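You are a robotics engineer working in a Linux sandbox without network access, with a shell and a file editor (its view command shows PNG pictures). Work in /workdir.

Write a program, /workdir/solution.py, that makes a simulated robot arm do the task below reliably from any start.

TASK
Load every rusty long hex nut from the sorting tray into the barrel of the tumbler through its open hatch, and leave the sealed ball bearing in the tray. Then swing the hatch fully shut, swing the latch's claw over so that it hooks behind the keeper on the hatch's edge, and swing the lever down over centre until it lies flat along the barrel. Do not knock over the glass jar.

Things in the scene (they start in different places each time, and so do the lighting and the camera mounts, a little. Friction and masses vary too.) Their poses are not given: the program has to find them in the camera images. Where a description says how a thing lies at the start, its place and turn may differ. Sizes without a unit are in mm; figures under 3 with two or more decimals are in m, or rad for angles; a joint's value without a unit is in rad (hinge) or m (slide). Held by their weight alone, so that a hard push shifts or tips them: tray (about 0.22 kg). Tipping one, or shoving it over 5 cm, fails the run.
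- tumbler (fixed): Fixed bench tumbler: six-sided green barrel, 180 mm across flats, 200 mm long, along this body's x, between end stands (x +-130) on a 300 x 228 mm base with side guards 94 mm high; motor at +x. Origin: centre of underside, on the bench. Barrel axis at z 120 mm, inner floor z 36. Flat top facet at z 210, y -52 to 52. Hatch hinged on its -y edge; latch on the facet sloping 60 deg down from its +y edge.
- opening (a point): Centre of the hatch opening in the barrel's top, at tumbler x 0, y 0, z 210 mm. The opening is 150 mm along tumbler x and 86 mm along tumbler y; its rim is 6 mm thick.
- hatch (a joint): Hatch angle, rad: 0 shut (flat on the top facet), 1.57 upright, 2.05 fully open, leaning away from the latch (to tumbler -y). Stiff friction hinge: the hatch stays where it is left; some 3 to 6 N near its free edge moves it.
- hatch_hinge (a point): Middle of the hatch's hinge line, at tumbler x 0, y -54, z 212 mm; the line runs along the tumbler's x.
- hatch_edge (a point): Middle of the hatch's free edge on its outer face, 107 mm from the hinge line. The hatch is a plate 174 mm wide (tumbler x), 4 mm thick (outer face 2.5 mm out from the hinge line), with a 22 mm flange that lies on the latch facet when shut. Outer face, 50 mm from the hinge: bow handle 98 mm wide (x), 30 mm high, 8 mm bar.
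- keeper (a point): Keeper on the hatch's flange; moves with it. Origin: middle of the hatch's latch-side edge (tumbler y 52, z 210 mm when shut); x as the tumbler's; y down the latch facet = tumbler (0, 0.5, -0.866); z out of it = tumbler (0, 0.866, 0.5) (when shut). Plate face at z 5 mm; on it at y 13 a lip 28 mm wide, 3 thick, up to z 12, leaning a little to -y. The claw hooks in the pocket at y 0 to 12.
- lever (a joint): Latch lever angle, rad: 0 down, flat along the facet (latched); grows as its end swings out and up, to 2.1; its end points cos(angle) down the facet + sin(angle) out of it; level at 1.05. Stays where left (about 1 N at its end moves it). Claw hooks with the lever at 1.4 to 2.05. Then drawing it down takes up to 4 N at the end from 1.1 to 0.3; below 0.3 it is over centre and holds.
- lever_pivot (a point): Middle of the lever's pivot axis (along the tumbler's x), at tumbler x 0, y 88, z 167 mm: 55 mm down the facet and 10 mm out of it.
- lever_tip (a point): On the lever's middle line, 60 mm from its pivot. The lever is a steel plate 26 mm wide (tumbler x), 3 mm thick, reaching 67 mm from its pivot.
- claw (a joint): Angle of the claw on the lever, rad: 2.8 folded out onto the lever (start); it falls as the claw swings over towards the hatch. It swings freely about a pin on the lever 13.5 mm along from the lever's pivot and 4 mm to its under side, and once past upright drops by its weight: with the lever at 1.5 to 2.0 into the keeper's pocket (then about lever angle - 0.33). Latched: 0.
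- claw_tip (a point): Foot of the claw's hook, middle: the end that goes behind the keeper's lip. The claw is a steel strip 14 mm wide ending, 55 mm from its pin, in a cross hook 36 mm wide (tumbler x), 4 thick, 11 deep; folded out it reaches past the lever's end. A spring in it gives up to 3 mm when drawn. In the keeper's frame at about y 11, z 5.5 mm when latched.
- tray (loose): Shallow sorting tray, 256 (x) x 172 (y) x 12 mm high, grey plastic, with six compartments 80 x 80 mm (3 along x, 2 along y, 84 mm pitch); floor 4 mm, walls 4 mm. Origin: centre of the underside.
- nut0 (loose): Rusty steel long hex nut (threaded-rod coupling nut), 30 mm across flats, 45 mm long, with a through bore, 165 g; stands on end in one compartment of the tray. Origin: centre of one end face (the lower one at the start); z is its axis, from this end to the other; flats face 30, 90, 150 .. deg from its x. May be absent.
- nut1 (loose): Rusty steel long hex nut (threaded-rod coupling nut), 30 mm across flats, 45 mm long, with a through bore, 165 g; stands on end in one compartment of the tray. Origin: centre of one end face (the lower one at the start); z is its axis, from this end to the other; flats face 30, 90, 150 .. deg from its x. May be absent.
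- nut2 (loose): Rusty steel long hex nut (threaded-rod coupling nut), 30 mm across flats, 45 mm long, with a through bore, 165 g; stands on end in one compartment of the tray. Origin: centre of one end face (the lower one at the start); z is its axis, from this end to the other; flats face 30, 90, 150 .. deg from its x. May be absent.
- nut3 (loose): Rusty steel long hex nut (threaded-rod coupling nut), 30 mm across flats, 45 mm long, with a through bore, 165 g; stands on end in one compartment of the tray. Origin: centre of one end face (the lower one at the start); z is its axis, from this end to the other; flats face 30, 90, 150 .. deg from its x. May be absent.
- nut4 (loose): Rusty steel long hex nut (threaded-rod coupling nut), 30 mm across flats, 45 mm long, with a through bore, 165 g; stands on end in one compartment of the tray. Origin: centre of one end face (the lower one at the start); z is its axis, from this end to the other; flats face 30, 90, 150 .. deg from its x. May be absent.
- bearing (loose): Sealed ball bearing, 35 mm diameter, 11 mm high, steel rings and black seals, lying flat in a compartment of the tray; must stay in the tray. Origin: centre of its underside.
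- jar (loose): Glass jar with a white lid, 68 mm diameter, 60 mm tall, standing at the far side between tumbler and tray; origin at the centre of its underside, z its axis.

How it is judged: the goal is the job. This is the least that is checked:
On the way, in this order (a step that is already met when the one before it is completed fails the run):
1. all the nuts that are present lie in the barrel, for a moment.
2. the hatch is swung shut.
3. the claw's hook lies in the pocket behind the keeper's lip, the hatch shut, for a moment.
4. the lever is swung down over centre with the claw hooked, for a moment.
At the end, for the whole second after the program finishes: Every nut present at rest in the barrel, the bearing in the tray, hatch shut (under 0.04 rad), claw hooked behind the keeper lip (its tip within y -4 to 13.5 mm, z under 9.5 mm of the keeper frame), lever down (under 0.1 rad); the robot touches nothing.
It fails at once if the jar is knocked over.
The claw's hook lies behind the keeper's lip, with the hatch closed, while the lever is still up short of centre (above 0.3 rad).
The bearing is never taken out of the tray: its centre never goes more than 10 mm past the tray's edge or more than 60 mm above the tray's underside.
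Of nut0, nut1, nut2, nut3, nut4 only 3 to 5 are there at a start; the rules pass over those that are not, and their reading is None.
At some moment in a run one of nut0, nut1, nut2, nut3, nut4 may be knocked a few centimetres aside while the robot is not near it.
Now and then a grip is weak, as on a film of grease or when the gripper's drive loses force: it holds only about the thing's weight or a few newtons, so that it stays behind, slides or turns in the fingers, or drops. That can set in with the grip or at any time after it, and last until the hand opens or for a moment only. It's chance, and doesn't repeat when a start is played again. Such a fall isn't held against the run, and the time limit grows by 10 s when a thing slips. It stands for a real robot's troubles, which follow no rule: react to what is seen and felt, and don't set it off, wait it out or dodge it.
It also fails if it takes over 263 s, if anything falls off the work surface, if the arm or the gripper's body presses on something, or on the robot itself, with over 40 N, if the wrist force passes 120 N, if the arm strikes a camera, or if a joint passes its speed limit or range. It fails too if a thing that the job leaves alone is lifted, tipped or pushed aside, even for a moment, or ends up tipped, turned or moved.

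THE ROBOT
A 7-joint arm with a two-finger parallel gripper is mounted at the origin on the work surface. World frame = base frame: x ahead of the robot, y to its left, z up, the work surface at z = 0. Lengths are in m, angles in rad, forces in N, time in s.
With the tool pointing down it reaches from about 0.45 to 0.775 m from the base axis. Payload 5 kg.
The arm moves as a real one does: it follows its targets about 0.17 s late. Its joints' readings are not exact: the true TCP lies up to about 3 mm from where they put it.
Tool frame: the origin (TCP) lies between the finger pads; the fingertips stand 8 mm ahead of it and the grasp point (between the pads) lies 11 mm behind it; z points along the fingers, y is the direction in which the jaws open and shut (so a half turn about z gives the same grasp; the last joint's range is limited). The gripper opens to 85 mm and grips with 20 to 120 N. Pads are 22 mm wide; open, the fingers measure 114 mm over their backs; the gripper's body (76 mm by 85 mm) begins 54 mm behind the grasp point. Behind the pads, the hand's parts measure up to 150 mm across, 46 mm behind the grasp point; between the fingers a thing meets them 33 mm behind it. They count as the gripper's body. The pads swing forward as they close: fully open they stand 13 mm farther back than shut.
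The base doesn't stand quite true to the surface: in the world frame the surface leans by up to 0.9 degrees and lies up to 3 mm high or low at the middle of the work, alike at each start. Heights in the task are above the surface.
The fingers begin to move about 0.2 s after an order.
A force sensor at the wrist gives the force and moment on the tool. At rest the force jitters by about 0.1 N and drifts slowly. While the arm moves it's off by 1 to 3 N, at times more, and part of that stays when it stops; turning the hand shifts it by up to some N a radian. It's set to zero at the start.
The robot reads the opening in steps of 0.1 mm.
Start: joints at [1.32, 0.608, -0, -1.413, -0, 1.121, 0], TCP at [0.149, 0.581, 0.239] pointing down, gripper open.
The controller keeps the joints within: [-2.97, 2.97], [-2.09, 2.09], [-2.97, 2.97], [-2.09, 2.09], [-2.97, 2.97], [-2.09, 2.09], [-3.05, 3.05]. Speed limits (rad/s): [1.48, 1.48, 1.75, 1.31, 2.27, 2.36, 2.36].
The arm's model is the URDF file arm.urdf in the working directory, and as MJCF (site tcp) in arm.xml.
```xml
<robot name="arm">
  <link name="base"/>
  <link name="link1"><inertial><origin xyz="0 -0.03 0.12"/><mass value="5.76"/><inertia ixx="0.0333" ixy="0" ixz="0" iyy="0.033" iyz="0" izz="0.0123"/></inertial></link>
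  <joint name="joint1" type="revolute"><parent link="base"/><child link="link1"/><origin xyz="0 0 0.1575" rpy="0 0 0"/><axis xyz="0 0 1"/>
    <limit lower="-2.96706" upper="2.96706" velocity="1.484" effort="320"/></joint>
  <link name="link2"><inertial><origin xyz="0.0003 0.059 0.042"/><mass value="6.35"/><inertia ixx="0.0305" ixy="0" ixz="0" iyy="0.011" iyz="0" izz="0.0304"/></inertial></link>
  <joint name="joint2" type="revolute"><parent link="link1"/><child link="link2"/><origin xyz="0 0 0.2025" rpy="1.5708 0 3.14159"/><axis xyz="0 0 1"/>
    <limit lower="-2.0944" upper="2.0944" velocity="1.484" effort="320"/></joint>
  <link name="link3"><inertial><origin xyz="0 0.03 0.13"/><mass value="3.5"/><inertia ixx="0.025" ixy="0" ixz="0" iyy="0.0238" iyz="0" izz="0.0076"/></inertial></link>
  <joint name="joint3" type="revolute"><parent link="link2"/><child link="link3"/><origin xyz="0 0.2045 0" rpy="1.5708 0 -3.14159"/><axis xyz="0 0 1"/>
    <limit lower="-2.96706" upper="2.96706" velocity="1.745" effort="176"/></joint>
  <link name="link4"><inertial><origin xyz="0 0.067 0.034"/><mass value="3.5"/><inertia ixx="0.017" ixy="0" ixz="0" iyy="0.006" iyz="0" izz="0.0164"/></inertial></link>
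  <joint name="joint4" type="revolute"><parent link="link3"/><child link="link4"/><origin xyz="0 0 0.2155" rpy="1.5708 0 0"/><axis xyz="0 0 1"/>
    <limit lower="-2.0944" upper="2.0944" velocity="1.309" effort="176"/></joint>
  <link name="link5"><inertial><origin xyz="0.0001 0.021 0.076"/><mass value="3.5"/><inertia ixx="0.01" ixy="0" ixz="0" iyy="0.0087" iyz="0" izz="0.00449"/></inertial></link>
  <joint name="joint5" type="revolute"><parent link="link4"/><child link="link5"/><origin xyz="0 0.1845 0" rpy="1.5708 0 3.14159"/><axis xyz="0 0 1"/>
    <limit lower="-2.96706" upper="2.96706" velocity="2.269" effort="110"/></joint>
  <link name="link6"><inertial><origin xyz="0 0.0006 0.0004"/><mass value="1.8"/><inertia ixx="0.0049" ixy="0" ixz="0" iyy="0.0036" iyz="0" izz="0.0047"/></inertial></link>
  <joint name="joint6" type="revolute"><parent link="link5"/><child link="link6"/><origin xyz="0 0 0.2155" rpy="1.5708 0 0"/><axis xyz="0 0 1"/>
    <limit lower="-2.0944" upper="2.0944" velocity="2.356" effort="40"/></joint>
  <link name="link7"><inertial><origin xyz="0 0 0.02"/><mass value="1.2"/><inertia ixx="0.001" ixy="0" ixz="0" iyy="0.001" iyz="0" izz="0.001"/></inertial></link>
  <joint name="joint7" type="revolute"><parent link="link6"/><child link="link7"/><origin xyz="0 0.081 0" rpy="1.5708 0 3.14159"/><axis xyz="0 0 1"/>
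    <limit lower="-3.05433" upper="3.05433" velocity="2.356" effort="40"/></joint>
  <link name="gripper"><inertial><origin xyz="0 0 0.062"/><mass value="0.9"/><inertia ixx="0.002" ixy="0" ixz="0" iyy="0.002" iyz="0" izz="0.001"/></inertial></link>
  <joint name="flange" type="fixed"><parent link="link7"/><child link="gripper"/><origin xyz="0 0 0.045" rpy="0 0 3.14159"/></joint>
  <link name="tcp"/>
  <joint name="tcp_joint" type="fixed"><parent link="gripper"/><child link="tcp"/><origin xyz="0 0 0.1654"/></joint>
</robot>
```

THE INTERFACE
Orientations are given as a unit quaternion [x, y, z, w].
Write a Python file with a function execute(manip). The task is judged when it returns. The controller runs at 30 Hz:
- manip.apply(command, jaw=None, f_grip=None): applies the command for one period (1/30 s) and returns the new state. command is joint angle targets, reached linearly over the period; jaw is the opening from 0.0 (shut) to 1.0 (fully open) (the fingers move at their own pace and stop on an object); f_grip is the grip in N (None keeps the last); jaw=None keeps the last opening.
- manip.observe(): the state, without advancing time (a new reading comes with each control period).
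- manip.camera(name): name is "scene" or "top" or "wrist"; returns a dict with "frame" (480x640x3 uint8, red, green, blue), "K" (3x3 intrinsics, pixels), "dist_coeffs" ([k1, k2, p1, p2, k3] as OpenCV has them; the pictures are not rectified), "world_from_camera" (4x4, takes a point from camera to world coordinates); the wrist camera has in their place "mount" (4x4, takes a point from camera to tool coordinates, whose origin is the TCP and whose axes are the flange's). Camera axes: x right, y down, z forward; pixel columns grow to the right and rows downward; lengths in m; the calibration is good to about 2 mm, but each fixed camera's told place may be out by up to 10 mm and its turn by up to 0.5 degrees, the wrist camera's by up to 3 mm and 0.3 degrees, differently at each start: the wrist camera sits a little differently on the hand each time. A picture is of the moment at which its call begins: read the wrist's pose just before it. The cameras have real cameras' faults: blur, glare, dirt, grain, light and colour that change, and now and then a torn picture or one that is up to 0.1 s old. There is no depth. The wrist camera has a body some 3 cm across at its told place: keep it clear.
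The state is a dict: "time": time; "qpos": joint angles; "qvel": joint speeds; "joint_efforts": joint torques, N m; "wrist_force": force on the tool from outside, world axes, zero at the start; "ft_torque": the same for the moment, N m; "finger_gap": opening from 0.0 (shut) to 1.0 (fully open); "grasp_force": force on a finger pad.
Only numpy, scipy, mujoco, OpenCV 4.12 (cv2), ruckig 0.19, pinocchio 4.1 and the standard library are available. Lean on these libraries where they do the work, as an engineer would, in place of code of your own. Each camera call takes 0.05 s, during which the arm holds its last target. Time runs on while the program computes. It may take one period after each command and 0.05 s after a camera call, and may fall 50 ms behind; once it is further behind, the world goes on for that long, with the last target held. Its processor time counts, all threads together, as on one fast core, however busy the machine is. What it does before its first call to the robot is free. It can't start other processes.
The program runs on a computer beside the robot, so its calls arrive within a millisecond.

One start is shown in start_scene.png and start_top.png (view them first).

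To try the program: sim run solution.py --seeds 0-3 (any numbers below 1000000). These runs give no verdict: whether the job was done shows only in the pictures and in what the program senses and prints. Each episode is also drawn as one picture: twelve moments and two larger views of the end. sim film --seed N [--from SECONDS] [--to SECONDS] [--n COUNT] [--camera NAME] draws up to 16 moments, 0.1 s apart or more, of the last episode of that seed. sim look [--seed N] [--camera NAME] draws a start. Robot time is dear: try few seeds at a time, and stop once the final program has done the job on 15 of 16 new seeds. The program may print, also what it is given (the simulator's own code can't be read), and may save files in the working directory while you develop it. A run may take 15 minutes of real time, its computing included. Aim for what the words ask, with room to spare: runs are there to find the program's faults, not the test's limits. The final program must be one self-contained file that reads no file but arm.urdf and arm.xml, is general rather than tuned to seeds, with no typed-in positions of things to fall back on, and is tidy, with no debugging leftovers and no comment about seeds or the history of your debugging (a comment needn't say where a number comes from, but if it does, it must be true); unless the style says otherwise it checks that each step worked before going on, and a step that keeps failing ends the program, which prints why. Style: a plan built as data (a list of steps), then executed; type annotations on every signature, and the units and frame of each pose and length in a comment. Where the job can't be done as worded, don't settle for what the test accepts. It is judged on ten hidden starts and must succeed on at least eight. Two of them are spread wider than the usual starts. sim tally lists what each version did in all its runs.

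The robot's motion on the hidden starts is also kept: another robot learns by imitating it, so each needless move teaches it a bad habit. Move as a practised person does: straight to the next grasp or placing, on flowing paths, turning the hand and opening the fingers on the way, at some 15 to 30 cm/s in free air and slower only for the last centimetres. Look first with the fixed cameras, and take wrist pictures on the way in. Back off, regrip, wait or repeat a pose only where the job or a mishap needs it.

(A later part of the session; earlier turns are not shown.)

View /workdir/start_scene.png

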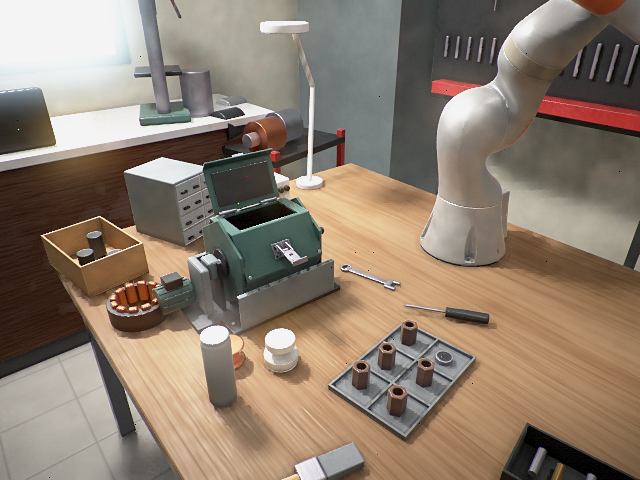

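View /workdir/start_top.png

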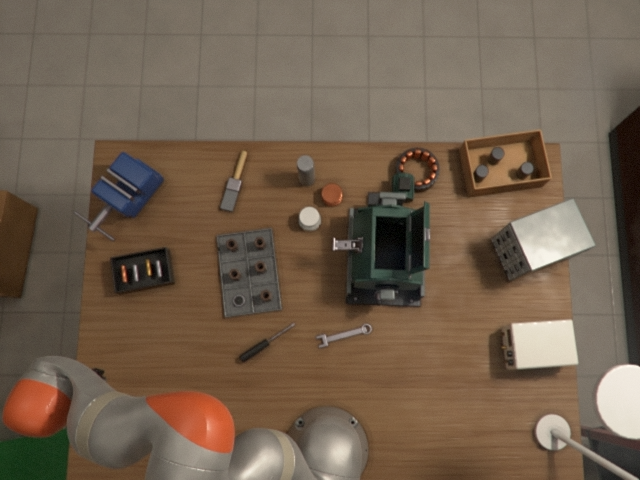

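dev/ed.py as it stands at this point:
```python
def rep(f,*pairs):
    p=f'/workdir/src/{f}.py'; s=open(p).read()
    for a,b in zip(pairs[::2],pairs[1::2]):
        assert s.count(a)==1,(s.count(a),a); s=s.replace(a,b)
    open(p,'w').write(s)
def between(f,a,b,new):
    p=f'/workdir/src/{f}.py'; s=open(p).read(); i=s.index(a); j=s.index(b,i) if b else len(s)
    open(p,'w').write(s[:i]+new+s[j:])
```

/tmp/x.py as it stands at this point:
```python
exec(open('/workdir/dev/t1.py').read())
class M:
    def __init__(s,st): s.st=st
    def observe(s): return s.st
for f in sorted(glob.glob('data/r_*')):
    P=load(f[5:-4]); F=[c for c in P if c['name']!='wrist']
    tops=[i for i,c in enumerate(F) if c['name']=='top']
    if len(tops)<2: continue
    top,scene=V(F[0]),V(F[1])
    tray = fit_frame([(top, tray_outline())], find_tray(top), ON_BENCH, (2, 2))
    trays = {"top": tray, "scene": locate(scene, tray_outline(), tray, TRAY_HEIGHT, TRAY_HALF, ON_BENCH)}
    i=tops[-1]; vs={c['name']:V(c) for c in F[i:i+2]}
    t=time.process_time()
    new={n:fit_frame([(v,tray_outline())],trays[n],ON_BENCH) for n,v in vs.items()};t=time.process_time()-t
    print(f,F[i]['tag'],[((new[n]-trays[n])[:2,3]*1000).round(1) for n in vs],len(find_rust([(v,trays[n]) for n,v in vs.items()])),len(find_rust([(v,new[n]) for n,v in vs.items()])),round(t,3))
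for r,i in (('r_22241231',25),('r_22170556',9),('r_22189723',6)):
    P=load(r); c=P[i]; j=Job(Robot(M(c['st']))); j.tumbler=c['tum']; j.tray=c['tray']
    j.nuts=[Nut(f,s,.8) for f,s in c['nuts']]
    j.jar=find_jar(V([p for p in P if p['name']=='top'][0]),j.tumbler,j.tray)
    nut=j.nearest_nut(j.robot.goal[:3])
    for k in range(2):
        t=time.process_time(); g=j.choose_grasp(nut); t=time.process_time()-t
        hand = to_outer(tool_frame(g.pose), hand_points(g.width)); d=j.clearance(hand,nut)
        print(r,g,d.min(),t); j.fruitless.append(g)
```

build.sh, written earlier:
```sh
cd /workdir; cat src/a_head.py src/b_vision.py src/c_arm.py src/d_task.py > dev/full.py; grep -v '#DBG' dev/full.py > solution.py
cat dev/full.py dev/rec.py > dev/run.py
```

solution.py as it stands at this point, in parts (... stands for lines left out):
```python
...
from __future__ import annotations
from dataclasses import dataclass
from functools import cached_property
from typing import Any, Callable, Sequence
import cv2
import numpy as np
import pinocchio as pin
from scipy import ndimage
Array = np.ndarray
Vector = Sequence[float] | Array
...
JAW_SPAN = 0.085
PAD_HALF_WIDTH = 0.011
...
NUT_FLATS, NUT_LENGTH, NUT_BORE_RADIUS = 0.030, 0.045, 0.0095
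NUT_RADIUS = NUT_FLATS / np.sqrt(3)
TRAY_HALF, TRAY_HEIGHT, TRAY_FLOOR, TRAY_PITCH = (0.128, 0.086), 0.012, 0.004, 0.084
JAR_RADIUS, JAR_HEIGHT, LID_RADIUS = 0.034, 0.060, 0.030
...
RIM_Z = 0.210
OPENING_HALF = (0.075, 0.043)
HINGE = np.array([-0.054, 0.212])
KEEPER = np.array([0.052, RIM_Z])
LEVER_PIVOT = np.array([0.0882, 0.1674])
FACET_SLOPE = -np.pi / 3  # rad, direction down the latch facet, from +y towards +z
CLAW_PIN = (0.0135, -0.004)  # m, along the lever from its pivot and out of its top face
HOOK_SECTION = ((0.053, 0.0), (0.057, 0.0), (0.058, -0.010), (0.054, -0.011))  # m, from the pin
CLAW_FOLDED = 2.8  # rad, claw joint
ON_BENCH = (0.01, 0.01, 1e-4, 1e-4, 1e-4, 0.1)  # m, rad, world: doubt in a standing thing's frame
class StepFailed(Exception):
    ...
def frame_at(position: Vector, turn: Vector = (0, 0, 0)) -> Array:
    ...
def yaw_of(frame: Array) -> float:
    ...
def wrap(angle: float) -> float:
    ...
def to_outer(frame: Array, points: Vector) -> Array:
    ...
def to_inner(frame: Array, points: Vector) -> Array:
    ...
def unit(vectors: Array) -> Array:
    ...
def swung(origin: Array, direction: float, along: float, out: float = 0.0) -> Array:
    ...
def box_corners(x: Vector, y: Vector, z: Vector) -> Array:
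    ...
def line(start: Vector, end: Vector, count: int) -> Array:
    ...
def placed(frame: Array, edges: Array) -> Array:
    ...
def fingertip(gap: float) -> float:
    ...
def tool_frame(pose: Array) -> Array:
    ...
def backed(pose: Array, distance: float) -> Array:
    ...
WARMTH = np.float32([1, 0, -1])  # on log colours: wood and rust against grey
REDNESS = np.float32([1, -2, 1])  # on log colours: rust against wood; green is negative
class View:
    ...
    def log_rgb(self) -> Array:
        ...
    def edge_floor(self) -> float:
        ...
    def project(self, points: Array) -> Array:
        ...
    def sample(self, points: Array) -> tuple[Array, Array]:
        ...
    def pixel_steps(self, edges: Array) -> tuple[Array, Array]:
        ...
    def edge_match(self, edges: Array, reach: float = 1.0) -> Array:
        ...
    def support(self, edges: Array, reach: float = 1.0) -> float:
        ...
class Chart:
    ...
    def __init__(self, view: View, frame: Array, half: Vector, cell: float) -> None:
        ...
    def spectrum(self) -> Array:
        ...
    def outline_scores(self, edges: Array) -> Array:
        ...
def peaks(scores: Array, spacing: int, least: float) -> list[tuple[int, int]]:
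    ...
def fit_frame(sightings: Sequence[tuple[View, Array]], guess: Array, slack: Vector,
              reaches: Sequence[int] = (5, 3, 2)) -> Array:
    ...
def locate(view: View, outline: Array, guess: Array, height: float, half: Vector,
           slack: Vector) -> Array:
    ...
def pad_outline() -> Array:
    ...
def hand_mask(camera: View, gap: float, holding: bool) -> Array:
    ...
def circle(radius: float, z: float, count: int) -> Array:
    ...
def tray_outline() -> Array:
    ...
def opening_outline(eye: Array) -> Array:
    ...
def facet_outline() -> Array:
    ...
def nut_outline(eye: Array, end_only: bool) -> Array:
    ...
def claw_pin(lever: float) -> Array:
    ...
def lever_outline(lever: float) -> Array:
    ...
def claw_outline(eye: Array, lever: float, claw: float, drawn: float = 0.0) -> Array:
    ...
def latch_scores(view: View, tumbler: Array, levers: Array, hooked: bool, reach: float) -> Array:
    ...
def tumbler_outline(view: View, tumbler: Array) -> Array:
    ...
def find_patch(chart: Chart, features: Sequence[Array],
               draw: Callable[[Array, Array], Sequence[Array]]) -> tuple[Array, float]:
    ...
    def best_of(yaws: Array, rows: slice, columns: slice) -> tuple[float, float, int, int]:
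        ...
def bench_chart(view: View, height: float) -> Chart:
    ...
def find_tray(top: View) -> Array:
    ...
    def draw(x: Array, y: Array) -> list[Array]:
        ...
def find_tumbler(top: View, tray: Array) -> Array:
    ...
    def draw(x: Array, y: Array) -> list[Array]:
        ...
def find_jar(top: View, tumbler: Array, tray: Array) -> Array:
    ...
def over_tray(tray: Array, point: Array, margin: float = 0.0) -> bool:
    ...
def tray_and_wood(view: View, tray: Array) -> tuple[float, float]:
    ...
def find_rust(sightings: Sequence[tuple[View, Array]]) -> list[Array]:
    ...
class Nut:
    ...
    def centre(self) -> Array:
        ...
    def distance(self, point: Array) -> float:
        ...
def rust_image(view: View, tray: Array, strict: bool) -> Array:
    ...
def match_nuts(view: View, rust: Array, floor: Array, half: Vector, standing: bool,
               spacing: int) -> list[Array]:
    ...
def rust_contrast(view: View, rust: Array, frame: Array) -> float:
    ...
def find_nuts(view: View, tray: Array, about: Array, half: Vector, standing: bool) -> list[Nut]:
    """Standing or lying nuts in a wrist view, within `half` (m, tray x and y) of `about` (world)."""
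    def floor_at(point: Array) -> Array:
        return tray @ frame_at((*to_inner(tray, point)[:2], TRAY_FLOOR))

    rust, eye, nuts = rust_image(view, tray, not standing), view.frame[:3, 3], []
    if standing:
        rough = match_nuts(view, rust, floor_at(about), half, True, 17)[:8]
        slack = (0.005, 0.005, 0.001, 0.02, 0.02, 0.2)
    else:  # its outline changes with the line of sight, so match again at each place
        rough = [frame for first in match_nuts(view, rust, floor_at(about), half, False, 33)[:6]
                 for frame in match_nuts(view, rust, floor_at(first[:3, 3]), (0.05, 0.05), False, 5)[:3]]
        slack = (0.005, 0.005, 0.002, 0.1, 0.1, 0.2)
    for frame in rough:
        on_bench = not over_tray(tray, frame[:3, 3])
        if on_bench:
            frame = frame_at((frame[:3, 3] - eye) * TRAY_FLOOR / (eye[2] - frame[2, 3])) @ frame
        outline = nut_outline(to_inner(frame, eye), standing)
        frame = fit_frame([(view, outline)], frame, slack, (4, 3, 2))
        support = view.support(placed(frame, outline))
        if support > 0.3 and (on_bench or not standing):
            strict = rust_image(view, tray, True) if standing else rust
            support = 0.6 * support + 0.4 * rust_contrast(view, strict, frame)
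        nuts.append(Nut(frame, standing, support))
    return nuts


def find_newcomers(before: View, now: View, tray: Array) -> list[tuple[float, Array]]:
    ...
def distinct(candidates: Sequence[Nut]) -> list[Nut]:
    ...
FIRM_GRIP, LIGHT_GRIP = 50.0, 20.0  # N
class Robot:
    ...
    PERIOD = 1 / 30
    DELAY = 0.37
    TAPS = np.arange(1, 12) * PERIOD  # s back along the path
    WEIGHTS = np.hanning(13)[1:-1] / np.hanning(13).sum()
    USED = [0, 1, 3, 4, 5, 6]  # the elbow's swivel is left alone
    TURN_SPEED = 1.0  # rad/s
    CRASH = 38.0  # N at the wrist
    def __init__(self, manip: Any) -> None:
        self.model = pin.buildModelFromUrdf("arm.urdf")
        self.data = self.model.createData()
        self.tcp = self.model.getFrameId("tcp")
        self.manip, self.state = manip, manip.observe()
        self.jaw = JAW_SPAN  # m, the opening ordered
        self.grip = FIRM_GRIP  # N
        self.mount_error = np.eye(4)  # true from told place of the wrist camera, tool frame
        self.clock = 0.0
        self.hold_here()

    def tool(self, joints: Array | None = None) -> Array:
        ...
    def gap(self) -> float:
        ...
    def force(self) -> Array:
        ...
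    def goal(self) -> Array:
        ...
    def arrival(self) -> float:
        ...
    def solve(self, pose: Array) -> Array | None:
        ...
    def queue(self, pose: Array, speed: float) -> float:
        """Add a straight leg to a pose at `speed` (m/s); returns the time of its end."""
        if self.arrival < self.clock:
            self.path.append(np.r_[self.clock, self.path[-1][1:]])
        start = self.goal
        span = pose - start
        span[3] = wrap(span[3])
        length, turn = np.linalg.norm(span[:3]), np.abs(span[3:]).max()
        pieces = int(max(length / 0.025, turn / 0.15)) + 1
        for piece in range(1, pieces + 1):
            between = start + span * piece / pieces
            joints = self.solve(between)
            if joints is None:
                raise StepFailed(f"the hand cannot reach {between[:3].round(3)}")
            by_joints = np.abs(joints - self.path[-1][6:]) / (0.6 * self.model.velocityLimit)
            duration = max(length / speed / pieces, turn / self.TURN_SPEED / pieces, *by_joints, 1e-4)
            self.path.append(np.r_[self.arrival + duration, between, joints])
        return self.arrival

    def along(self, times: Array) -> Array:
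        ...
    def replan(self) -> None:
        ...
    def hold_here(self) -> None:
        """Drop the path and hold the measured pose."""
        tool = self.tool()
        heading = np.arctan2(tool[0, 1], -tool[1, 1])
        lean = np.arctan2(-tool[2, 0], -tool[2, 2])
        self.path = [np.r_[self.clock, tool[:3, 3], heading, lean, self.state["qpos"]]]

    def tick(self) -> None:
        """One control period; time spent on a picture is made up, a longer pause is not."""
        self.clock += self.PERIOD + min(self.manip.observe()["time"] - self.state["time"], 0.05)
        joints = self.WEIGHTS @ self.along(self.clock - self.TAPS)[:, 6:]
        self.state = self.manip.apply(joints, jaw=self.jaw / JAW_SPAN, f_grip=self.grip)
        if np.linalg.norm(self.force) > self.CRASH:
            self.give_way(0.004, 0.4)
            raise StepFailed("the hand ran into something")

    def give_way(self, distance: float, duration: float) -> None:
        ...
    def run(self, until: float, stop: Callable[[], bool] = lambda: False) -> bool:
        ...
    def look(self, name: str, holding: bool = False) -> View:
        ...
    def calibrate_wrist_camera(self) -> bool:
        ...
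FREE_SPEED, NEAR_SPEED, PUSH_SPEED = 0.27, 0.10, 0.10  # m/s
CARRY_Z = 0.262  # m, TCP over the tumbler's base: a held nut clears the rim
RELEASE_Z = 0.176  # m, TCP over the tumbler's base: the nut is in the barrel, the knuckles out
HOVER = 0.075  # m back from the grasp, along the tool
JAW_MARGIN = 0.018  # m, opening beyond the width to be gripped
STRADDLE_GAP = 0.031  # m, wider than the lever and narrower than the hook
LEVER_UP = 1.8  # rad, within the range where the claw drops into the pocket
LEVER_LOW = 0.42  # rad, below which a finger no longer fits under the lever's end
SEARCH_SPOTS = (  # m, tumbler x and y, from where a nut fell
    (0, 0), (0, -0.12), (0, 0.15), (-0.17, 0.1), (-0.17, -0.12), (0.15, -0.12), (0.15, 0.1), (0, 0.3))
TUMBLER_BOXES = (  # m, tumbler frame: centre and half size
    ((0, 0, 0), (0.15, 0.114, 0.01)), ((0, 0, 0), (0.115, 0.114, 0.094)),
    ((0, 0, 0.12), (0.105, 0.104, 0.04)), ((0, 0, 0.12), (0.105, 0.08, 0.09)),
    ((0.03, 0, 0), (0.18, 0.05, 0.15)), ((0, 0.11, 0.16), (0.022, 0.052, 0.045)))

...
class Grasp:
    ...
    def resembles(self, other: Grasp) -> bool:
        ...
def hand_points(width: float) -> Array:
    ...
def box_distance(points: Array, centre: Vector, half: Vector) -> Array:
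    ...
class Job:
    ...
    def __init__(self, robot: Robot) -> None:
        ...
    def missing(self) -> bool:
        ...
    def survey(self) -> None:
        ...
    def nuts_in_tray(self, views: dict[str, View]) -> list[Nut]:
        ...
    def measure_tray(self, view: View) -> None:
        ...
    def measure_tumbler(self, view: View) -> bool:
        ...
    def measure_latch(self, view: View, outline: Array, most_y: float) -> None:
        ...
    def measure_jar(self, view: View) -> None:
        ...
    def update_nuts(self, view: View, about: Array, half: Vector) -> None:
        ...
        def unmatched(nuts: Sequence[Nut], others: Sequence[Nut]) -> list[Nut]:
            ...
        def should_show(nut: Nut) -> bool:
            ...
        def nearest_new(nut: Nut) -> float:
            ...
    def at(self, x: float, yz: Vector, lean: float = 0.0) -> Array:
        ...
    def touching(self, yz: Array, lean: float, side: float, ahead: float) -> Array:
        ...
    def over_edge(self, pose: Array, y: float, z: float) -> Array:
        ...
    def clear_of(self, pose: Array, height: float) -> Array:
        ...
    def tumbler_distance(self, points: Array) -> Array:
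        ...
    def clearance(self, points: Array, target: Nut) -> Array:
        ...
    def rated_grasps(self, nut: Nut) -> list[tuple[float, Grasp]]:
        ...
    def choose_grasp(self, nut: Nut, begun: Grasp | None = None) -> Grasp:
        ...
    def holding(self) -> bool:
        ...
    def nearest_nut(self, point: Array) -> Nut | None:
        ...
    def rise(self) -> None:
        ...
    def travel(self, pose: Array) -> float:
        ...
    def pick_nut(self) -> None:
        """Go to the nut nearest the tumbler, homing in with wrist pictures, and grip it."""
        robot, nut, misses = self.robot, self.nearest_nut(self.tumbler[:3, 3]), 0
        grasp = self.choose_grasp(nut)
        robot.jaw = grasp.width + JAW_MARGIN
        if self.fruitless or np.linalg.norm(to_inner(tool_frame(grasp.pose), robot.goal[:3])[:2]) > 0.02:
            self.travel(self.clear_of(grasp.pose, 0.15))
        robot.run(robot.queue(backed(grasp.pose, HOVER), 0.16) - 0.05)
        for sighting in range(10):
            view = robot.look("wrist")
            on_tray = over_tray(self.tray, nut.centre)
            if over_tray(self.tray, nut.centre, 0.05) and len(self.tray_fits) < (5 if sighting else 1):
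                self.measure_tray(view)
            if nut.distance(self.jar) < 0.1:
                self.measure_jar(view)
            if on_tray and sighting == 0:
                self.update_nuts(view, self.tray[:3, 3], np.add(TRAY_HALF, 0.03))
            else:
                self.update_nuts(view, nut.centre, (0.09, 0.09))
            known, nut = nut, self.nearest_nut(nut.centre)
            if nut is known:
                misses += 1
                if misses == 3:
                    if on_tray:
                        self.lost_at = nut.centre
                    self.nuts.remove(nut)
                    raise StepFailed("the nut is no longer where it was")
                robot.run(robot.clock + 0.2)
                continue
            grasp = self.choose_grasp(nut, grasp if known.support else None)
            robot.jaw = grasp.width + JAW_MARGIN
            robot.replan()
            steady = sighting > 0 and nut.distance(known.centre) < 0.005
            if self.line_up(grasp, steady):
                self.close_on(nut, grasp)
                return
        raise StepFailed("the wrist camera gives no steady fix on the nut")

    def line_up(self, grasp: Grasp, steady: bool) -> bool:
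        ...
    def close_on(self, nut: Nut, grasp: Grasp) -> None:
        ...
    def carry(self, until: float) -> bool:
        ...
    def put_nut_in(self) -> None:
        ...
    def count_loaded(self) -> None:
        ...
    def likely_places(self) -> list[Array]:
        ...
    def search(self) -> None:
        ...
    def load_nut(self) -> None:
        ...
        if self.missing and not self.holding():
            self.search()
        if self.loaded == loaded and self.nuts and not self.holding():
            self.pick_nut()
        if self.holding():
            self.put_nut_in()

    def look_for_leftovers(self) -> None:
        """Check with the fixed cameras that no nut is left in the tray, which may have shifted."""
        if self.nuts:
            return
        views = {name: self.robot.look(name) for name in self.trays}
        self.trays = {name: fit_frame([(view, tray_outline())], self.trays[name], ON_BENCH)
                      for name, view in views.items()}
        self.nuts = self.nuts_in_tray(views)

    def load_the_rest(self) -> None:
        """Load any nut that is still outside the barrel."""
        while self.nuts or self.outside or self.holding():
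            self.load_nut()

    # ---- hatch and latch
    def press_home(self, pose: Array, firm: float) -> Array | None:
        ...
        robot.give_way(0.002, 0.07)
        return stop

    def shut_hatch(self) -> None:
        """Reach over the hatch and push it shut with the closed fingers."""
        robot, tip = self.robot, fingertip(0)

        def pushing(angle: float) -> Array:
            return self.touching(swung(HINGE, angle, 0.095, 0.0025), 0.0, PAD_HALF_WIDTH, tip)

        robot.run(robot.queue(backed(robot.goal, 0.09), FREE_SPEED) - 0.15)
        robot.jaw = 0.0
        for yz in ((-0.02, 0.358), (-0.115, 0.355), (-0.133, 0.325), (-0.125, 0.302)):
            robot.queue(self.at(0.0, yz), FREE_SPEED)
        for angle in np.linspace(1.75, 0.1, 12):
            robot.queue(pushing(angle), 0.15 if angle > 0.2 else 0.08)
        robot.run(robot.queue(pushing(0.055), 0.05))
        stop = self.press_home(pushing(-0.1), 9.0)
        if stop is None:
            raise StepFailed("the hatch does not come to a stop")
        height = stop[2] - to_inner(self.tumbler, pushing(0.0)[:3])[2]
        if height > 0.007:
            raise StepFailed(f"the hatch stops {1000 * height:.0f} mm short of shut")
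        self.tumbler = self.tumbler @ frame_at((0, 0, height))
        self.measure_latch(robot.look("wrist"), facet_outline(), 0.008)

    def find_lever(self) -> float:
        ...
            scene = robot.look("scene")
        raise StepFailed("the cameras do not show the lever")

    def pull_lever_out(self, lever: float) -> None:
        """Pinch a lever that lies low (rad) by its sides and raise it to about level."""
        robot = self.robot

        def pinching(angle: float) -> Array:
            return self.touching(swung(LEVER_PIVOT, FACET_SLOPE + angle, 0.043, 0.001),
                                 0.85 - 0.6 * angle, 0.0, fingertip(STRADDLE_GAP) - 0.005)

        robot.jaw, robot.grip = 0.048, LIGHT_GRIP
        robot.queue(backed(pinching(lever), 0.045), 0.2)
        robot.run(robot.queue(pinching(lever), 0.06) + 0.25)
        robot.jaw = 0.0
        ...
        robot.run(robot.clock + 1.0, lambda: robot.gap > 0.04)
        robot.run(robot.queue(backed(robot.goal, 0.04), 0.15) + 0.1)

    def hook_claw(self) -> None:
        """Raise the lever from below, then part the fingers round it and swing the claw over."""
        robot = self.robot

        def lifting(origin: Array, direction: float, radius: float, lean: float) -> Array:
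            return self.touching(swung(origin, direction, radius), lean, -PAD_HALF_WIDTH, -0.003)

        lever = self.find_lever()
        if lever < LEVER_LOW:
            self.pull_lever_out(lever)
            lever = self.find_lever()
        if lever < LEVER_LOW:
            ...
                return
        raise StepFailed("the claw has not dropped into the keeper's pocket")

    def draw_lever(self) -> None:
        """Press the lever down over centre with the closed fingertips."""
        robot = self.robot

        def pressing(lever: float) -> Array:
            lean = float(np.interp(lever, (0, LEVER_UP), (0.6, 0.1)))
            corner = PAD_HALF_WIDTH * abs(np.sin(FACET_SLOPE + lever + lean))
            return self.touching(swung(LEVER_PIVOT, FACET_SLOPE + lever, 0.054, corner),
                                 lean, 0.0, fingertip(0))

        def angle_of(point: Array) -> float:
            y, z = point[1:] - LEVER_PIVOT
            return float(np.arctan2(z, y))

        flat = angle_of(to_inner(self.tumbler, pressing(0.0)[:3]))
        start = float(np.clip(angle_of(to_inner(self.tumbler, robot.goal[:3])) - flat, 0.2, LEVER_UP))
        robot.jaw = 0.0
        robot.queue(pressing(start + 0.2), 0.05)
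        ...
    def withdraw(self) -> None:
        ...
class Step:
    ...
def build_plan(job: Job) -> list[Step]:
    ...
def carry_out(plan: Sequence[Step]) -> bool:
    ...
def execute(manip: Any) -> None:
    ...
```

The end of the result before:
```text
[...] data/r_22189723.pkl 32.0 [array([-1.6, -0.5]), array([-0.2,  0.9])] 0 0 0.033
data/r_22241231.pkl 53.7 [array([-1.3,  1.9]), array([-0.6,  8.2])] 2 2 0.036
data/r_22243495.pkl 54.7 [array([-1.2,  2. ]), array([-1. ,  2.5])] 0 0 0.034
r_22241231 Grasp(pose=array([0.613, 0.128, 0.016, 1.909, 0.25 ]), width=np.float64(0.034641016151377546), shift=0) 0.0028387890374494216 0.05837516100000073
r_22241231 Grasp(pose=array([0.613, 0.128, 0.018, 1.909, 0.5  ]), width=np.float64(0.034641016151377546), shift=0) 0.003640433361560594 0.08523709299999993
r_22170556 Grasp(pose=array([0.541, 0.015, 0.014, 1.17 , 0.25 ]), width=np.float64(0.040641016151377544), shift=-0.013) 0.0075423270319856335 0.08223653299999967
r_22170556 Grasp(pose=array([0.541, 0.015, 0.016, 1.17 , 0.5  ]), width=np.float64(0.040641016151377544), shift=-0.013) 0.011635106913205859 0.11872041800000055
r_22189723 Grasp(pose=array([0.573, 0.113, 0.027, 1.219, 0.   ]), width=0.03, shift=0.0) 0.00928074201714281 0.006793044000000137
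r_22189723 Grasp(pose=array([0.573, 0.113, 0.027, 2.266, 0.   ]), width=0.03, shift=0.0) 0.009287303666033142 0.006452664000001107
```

```bash
cd /workdir && python - <<'E'
import sys; sys.path.insert(0,'dev')
from ed import *
between('d_task','    def look_for_leftovers(','    def load_the_rest(','''    def look_for_leftovers(self) -> None:
        """Check with the fixed cameras that no nut is left in the tray."""
        if not self.nuts:
            self.nuts = self.nuts_in_tray({name: self.robot.look(name) for name in self.trays})

''')
E
sh dev/build.sh; awk 'length>100{print FILENAME":"FNR": "$0}' src/*.py | grep -v DBG; python -m pyflakes solution.py 2>&1 | head; grep -n -i "seed\|debug\|DBG" solution.py
```

```text
src/b_vision.py:437:     """Rough nut frames, best first and `spacing` cells apart, within `half` (m) of frame `floor`."""
src/b_vision.py:467:     """Standing or lying nuts in a wrist view, within `half` (m, tray x and y) of `about` (world)."""
src/b_vision.py:477:                  for frame in match_nuts(view, rust, floor_at(first[:3, 3]), (0.05, 0.05), False, 5)[:3]]
src/b_vision.py:495:     old, new = (Chart(view, tray @ frame_at((0, 0, 0.02)), (0.35, 0.5), 0.004) for view in (before, now))
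src/b_vision.py:501:     return [(float(patches[pixel]), np.r_[new.xy[pixel], 0]) for pixel in peaks(patches * new.seen, 15, 0.15)]
src/c_arm.py:63:                 return joints if (np.abs(joints) < self.model.upperPositionLimit - 0.02).all() else None
src/c_arm.py:85:             duration = max(length / speed / pieces, turn / self.TURN_SPEED / pieces, *by_joints, 1e-4)
src/c_arm.py:116:         """Drop the path, and yield to the force on the tool by `distance` (m) for `duration` (s)."""
src/c_arm.py:123:             self.state = self.manip.apply(self.path[0][6:], jaw=self.jaw / JAW_SPAN, f_grip=self.grip)
src/c_arm.py:147:         view = View(shot["frame"], *(np.asarray(shot[key]) for key in ("K", "dist_coeffs", "mount")))
src/c_arm.py:148:         pads = fit_frame([(view, pad_outline())], np.eye(4), [0.003] * 3 + [1e-4] * 3, (14, 6, 3, 2))
src/d_task.py:12:     (0, 0), (0, -0.12), (0, 0.15), (-0.17, 0.1), (-0.17, -0.12), (0.15, -0.12), (0.15, 0.1), (0, 0.3))
src/d_task.py:89:         self.scene_tumbler = locate(scene, tumbler_outline(scene, guess), guess, RIM_Z, (0.09, 0.16), ON_BENCH)
src/d_task.py:145:         lid = fit_frame([(view, rim)], frame_at(self.jar), [0.008, 0.008] + [1e-3] * 4, (16, 8, 4, 2))
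src/d_task.py:153:             return [nut for nut in nuts if all(nut.distance(other.centre) > 0.02 for other in others)]
src/d_task.py:200:         """A pose drawn back along the tool to about `height` (m), or to above the latch near that."""
src/d_task.py:206:         return np.min([box_distance(to_inner(self.tumbler, points), *box) for box in TUMBLER_BOXES], 0)
src/d_task.py:302:         if self.fruitless or np.linalg.norm(to_inner(tool_frame(grasp.pose), robot.goal[:3])[:2]) > 0.02:
src/d_task.py:308:             if over_tray(self.tray, nut.centre, 0.05) and len(self.tray_fits) < (5 if sighting else 1):
src/d_task.py:397:             robot.queue(self.at(side * max(abs(across) * share, 0.045), (y * share, CARRY_Z - 0.008))
src/d_task.py:403:             if held and not any(self.measure_tumbler(robot.look("wrist", holding=True)) for _ in range(3)):
src/d_task.py:422:         """Where (m, world) the fixed cameras show something like a nut that was not there before."""
src/d_task.py:451:         print("The nut fell at the opening and is not on the bench, so it is taken to be in the barrel.")
src/d_task.py:524:             seen = fit_frame([(scene, facet_outline())], self.scene_tumbler, ON_BENCH[:5] + (1e-4,), (3, 2))
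src/d_task.py:571:         robot.queue(lifting(LEVER_PIVOT, min(FACET_SLOPE + lever + 0.25, 0.5), 0.105, flat - 0.2), 0.2)
src/d_task.py:606:         start = float(np.clip(angle_of(to_inner(self.tumbler, robot.goal[:3])) - flat, 0.2, LEVER_UP))
```

```bash
cd /workdir && python - <<'E'
import sys; sys.path.insert(0,'dev')
from ed import *
rep('b_vision',
'"""Rough nut frames, best first and `spacing` cells apart, within `half` (m) of frame `floor`."""','"""Rough nut frames, best first, `spacing` cells apart, within `half` (m) of frame `floor`."""',
'"""Standing or lying nuts in a wrist view, within `half` (m, tray x and y) of `about` (world)."""','"""Standing or lying nuts in a wrist view, within `half` (m, tray x, y) of `about` (world)."""',
'''        rough = [frame for first in match_nuts(view, rust, floor_at(about), half, False, 33)[:6]
                 for frame in match_nuts(view, rust, floor_at(first[:3, 3]), (0.05, 0.05), False, 5)[:3]]
''','''        rough = []
        for first in match_nuts(view, rust, floor_at(about), half, False, 33)[:6]:
            rough += match_nuts(view, rust, floor_at(first[:3, 3]), (0.05, 0.05), False, 5)[:3]
''',
'''    old, new = (Chart(view, tray @ frame_at((0, 0, 0.02)), (0.35, 0.5), 0.004) for view in (before, now))
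''','''    level = tray @ frame_at((0, 0, 0.02))
    old, new = (Chart(view, level, (0.35, 0.5), 0.004) for view in (before, now))
''',
'''np.r_[new.xy[pixel], 0]) for pixel in''','''np.r_[new.xy[pixel], 0])
            for pixel in''')
rep('c_arm',
'''                return joints if (np.abs(joints) < self.model.upperPositionLimit - 0.02).all() else None
''','''                in_range = (np.abs(joints) < self.model.upperPositionLimit - 0.02).all()
                return joints if in_range else None
''',
'''        pieces = int(max(length / 0.025, turn / 0.15)) + 1
''','''        pieces = int(max(length / 0.025, turn / 0.15)) + 1
        pace = max(length / speed, turn / self.TURN_SPEED) / pieces  # s for each piece
''',
'''            duration = max(length / speed / pieces, turn / self.TURN_SPEED / pieces, *by_joints, 1e-4)
            self.path.append(np.r_[self.arrival + duration, between, joints])
''','''            self.path.append(np.r_[self.arrival + max(pace, *by_joints, 1e-4), between, joints])
''',
'"""Drop the path, and yield to the force on the tool by `distance` (m) for `duration` (s)."""','"""Drop the path and yield to the tool\'s force by `distance` (m), for `duration` (s)."""',
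'''            self.state = self.manip.apply(self.path[0][6:], jaw=self.jaw / JAW_SPAN, f_grip=self.grip)
''','''            self.send(self.path[0][6:])
''',
'''        joints = self.WEIGHTS @ self.along(self.clock - self.TAPS)[:, 6:]
        self.state = self.manip.apply(joints, jaw=self.jaw / JAW_SPAN, f_grip=self.grip)
''','''        self.send(self.WEIGHTS @ self.along(self.clock - self.TAPS)[:, 6:])
''',
'''    def tick(self)''','''    def send(self, joints: Array) -> None:
        """Order these joint angles (rad), the jaw and the grip for one period."""
        self.state = self.manip.apply(joints, jaw=self.jaw / JAW_SPAN, f_grip=self.grip)

    def tick(self)''',
'''        view = View(shot["frame"], *(np.asarray(shot[key]) for key in ("K", "dist_coeffs", "mount")))
        pads = fit_frame([(view, pad_outline())], np.eye(4), [0.003] * 3 + [1e-4] * 3, (14, 6, 3, 2))
''','''        view = View(*(np.asarray(shot[key]) for key in ("frame", "K", "dist_coeffs", "mount")))
        pads = fit_frame([(view, pad_outline())], np.eye(4), [0.003] * 3 + [1e-4] * 3,
                         (14, 6, 3, 2))
''',
'''        self.clock = 0.0
''','''        self.clock = 0.0  # s, along the path
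        self.path: list[Array] = []  # rows of [time, pose, joints]
''')
rep('d_task',
'''(-0.17, -0.12), (0.15, -0.12)''','''(-0.17, -0.12),
    (0.15, -0.12)''',
'''        self.scene_tumbler = locate(scene, tumbler_outline(scene, guess), guess, RIM_Z, (0.09, 0.16), ON_BENCH)
''','''        self.scene_tumbler = locate(scene, tumbler_outline(scene, guess), guess, RIM_Z,
                                    (0.09, 0.16), ON_BENCH)
''',
'''[0.008, 0.008] + [1e-3] * 4, (16''','''[0.008, 0.008] + [1e-3] * 4,
                        (16''',
'''            return [nut for nut in nuts if all(''','''            return [nut for nut in nuts
                    if all(''',
'"""A pose drawn back along the tool to about `height` (m), or to above the latch near that."""','"""A pose drawn back to about `height` (m, tumbler z); near the latch, to above it."""',
'''        return np.min([box_distance(to_inner(self.tumbler, points), *box) for box in TUMBLER_BOXES], 0)
''','''        local = to_inner(self.tumbler, points)
        return np.min([box_distance(local, *box) for box in TUMBLER_BOXES], 0)
''',
'''        if self.fruitless or np.linalg.norm(to_inner(tool_frame(grasp.pose), robot.goal[:3])[:2]) > 0.02:
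''','''        off_line = np.linalg.norm(to_inner(tool_frame(grasp.pose), robot.goal[:3])[:2])
        if off_line > 0.02 or self.fruitless:
''',
'''            on_tray = over_tray(self.tray, nut.centre)
            if over_tray(self.tray, nut.centre, 0.05) and len(''','''            on_tray, by_tray = (over_tray(self.tray, nut.centre, margin) for margin in (0.0, 0.05))
            if by_tray and len(''',
'''            robot.queue(self.at(side * max(abs(across) * share, 0.045), (y * share, CARRY_Z - 0.008))
                        + [0, 0, 0, turn * share * 0.5, 0], FREE_SPEED)
''','''            top = self.at(side * max(abs(across) * share, 0.045), (y * share, CARRY_Z - 0.008))
            robot.queue(top + [0, 0, 0, turn * share * 0.5, 0], FREE_SPEED)
''',
'''            if held and not any(self.measure_tumbler(robot.look("wrist", holding=True)) for _ in range(3)):
''','''            views = (robot.look("wrist", holding=True) for _ in range(3))
            if held and not any(map(self.measure_tumbler, views)):
''',
'"""Where (m, world) the fixed cameras show something like a nut that was not there before."""','"""Where (m, world) the fixed cameras show something new that looks like a nut."""',
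'print("The nut fell at the opening and is not on the bench, so it is taken to be in the barrel.")','print("The nut fell at the opening and is not on the bench: taken to be in the barrel.")',
'''self.scene_tumbler, ON_BENCH[:5] + (1e-4,), (3, 2))''','''self.scene_tumbler,
                             ON_BENCH[:5] + (1e-4,), (3, 2))''',
'''        robot.queue(lifting(LEVER_PIVOT, min(FACET_SLOPE + lever + 0.25, 0.5), 0.105, flat - 0.2), 0.2)
''','''        beyond = min(FACET_SLOPE + lever + 0.25, 0.5)
        robot.queue(lifting(LEVER_PIVOT, beyond, 0.105, flat - 0.2), 0.2)
''',
'''        start = float(np.clip(angle_of(to_inner(self.tumbler, robot.goal[:3])) - flat, 0.2, LEVER_UP))
''','''        here = angle_of(to_inner(self.tumbler, robot.goal[:3]))
        start = float(np.clip(here - flat, 0.2, LEVER_UP))
''',
'''        def pushing(angle: float) -> Array:
''','''        def pushing(angle: float) -> Array:
            """Pose with the fingertips on the hatch, near its free edge, at a hatch angle (rad)."""
''','''        def pinching(angle: float) -> Array:
''','''        def pinching(angle: float) -> Array:
            """Pose with the pads either side of the lever at a lever angle (rad)."""
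''','''lean: float) -> Array:
            return self.touching(swung(origin''','''lean: float) -> Array:
            """Pose with the pads' near edge `radius` (m) from `origin` (y, z; m, tumbler frame)."""
            return self.touching(swung(origin''','''        def pressing(lever: float) -> Array:
''','''        def pressing(lever: float) -> Array:
            """Pose with the fingertips on the lever's top face at a lever angle (rad)."""
''','''        def angle_of(point: Array) -> float:
''','''        def angle_of(point: Array) -> float:
            """Direction (rad) from the lever's pivot to a point (m, tumbler frame)."""
''','''        for yz in ((-0.02, 0.358), (-0.115, 0.355), (-0.133, 0.325), (-0.125, 0.302)):
''','''        for yz in BEHIND_HATCH:
''','''SEARCH_SPOTS = (''','''BEHIND_HATCH = (  # m, tumbler y and z: the TCP's way over the fully open hatch
    (-0.02, 0.358), (-0.115, 0.355), (-0.133, 0.325), (-0.125, 0.302))
SEARCH_SPOTS = (''')
E
sh dev/build.sh; awk 'length>100{print FILENAME":"FNR": "$0}' solution.py; python -c "import solution"; sim run solution.py --seeds 100-103 2>&1 | cut -c1-220
```

```text
seed 100: ran (36.4 s, 0.13 s of it while the program computed)
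  peaks (forces smoothed over 0.04 s; joint_speed as a share of its limit): {'wrist_N': 28.45, 'joint_speed': 0.46}
  printed:
    load nut 2: the hand ran into something
    Done: 3 nuts loaded, hatch shut, latch fastened.
seed 101: ran (50.03 s, 0.12 s of it while the program computed)
  peaks (forces smoothed over 0.04 s; joint_speed as a share of its limit): {'wrist_N': 21.71, 'joint_speed': 0.48}
  printed:
    Done: 5 nuts loaded, hatch shut, latch fastened.
seed 102: ran (34.96 s, 0.17 s of it while the program computed)
  peaks (forces smoothed over 0.04 s; joint_speed as a share of its limit): {'wrist_N': 26.08, 'joint_speed': 0.56}
  printed:
    Done: 3 nuts loaded, hatch shut, latch fastened.
seed 103: ran (34.32 s, 0.1 s of it while the program computed)
  peaks (forces smoothed over 0.04 s; joint_speed as a share of its limit): {'wrist_N': 22.87, 'joint_speed': 0.49}
  printed:
    Done: 3 nuts loaded, hatch shut, latch fastened.
seed 100 drawn, picture: /workdir/pics/film_41_100.png
seed 101 drawn, picture: /workdir/pics/film_41_101.png
seed 102 drawn, picture: /workdir/pics/film_41_102.png
seed 103 drawn, picture: /workdir/pics/film_41_103.png
4 run
```

View /workdir/pics/film_41_100.png

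```bash
cd /workdir && sim film --seed 100 --from 9 --to 17 --n 16; sim tally | tail -4
```

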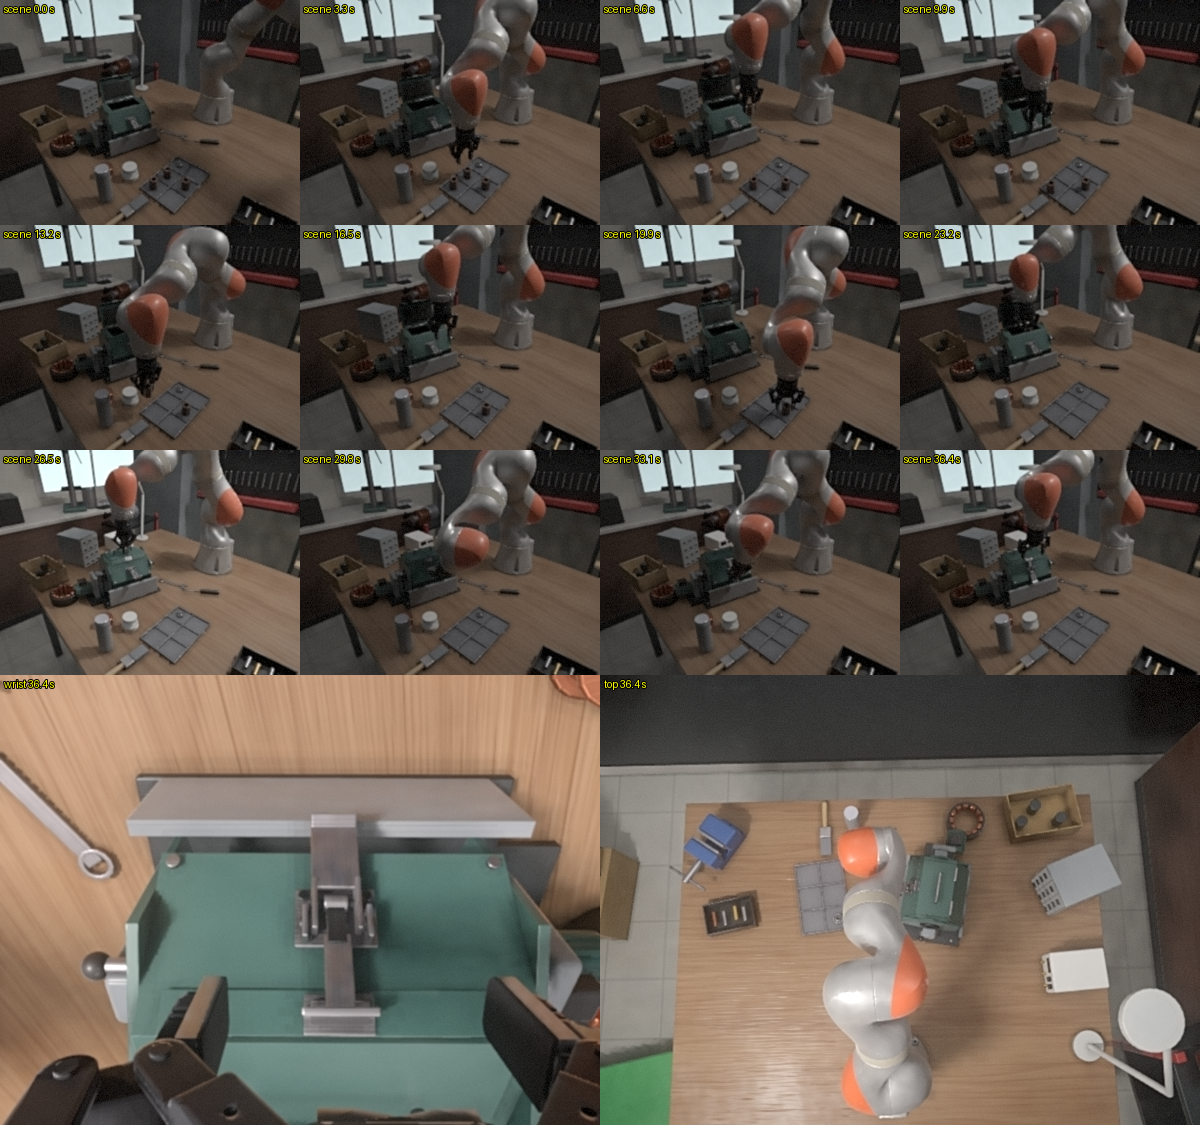

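```text
picture: /workdir/pics/part_3_100.png
version 13, dev/run_drop.py: 2 runs, on seeds 10-11; peak wrist force 57 N, highest fall 208 mm, largest shift of a thing to be left alone 0 mm
version 14, dev/run.py: 1 runs, on seeds 2; peak wrist force 20 N, highest fall 96 mm, largest shift of a thing to be left alone 0 mm
version 15, dev/run_drop.py: 2 runs, on seeds 10-11; peak wrist force 59 N, highest fall 143 mm, largest shift of a thing to be left alone 0 mm
version 16, solution.py as it stands: 4 runs, on seeds 100-103; peak wrist force 28 N, highest fall 105 mm, largest shift of a thing to be left alone 0 mm
```

View /workdir/pics/part_3_100.png

```bash
cd /workdir && sim film --seed 100 --from 10.5 --to 16.5 --n 16 --camera wrist
```

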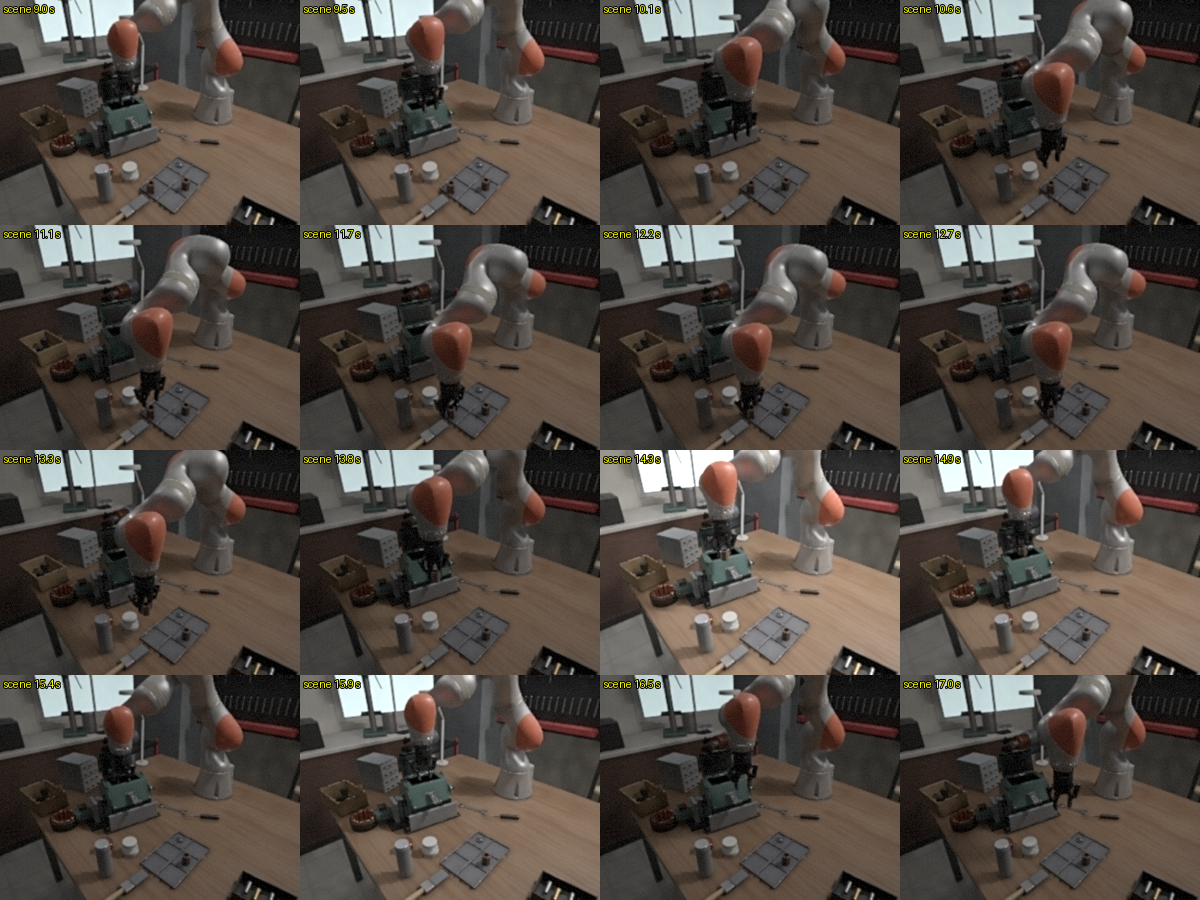

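```text
picture: /workdir/pics/part_4_100.png
```

View /workdir/pics/part_4_100.png

```bash
cd /workdir && cat > /tmp/x.py <<'E'
import pickle,glob,numpy as np
np.set_printoptions(precision=0,suppress=True)
for f in sorted(glob.glob('data/r_*'))[3:]:
    P,L=pickle.load(open(f,'rb')); out=[]
    for i in range(1,len(L)-14):
        if L[i][1]==0 and .5<L[i-1][1]<.6 and L[i][2]['finger_gap']>.5 and .3<L[i+12][2]['finger_gap']<.4:
            F=np.array([s['wrist_force'] for _,_,s in L[i:i+14]]); k=np.linalg.norm(F,axis=1).argmax(); out.append(F[k])
    print(f,*out)
E
python /tmp/x.py
```

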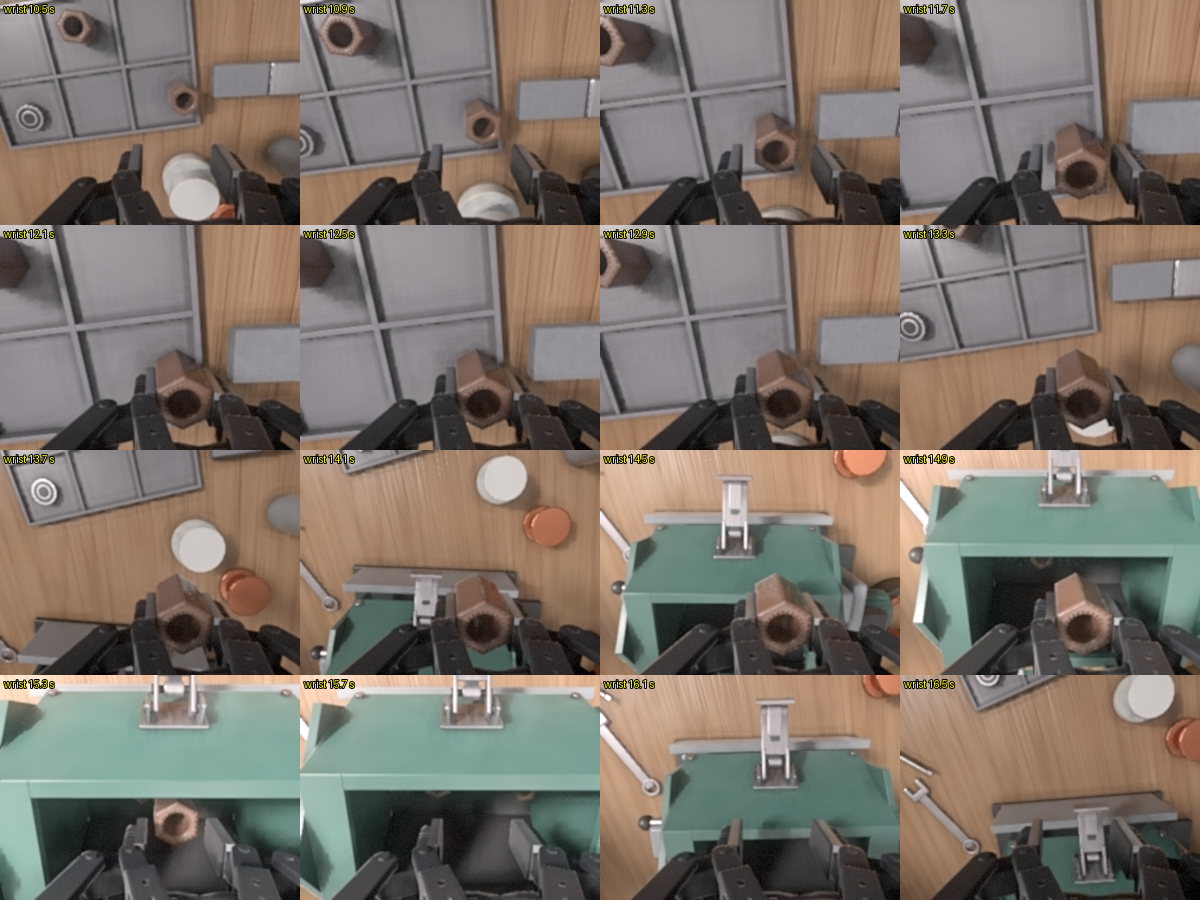

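```text
data/r_21971554.pkl [-3. -1. 14.] [-3. -1. 16.] [-2.  0. 13.]
data/r_21976236.pkl [-5. -1. 23.] [-4. -1. 17.] [-5. -2. 24.] [-3. -1. 17.] [-7. -3. 35.]
data/r_21990026.pkl [-1. -0.  7.] [8. 2. 1.] [5. 3. 3.]
data/r_22008074.pkl [-1. -1.  8.] [-1. -1.  9.] [-1. -1.  9.]
data/r_22008566.pkl [-1.  0.  6.] [-3. -1.  8.] [-3. -1. 11.]
data/r_22010605.pkl [-6. -1.  4.] [ 3. -0. 11.] [-2. -1. 11.] [-3. -2. 12.]
data/r_22011061.pkl [8. 4. 2.] [-0. -1. 10.] [-2. -1. 17.] [6. 0. 3.] [-0. -1.  8.]
data/r_22035643.pkl [-0. -0.  7.]
data/r_22044220.pkl [-1. -0.  6.] [-6. -1. 19.] [-2. -1.  9.] [-0. -0.  6.] [-5.  1. 11.] [-2. -2. 12.]
data/r_22077293.pkl
data/r_22117224.pkl [-0. -0.  7.] [-0. -1.  9.] [9. 2. 1.] [ 1. -1.  5.] [ 1. -2.  8.] [-1. -1.  9.]
data/r_22130325.pkl [-2. -1. 10.] [-2. -1. 11.] [-0.  0.  6.] [6. 5. 1.] [-1. -0.  5.] [-0.  0.  5.]
data/r_22160310.pkl [-0. -1.  6.] [-1. -0.  9.]
data/r_22170556.pkl [-3. -1. 15.] [-1. -1.  8.] [-0. -0.  6.]
data/r_22189723.pkl [-2. -0. 10.] [-1. -0.  7.] [-1. -1.  9.] [-1.  0.  6.] [-3. -2. 17.]
data/r_22241231.pkl [-3. -1. 15.] [-1. -1.  9.] [-0. -0.  5.]
data/r_22243495.pkl [8. 2. 0.] [-1. -0.  9.] [-1. -1.  5.] [-1. -1.  9.]
```

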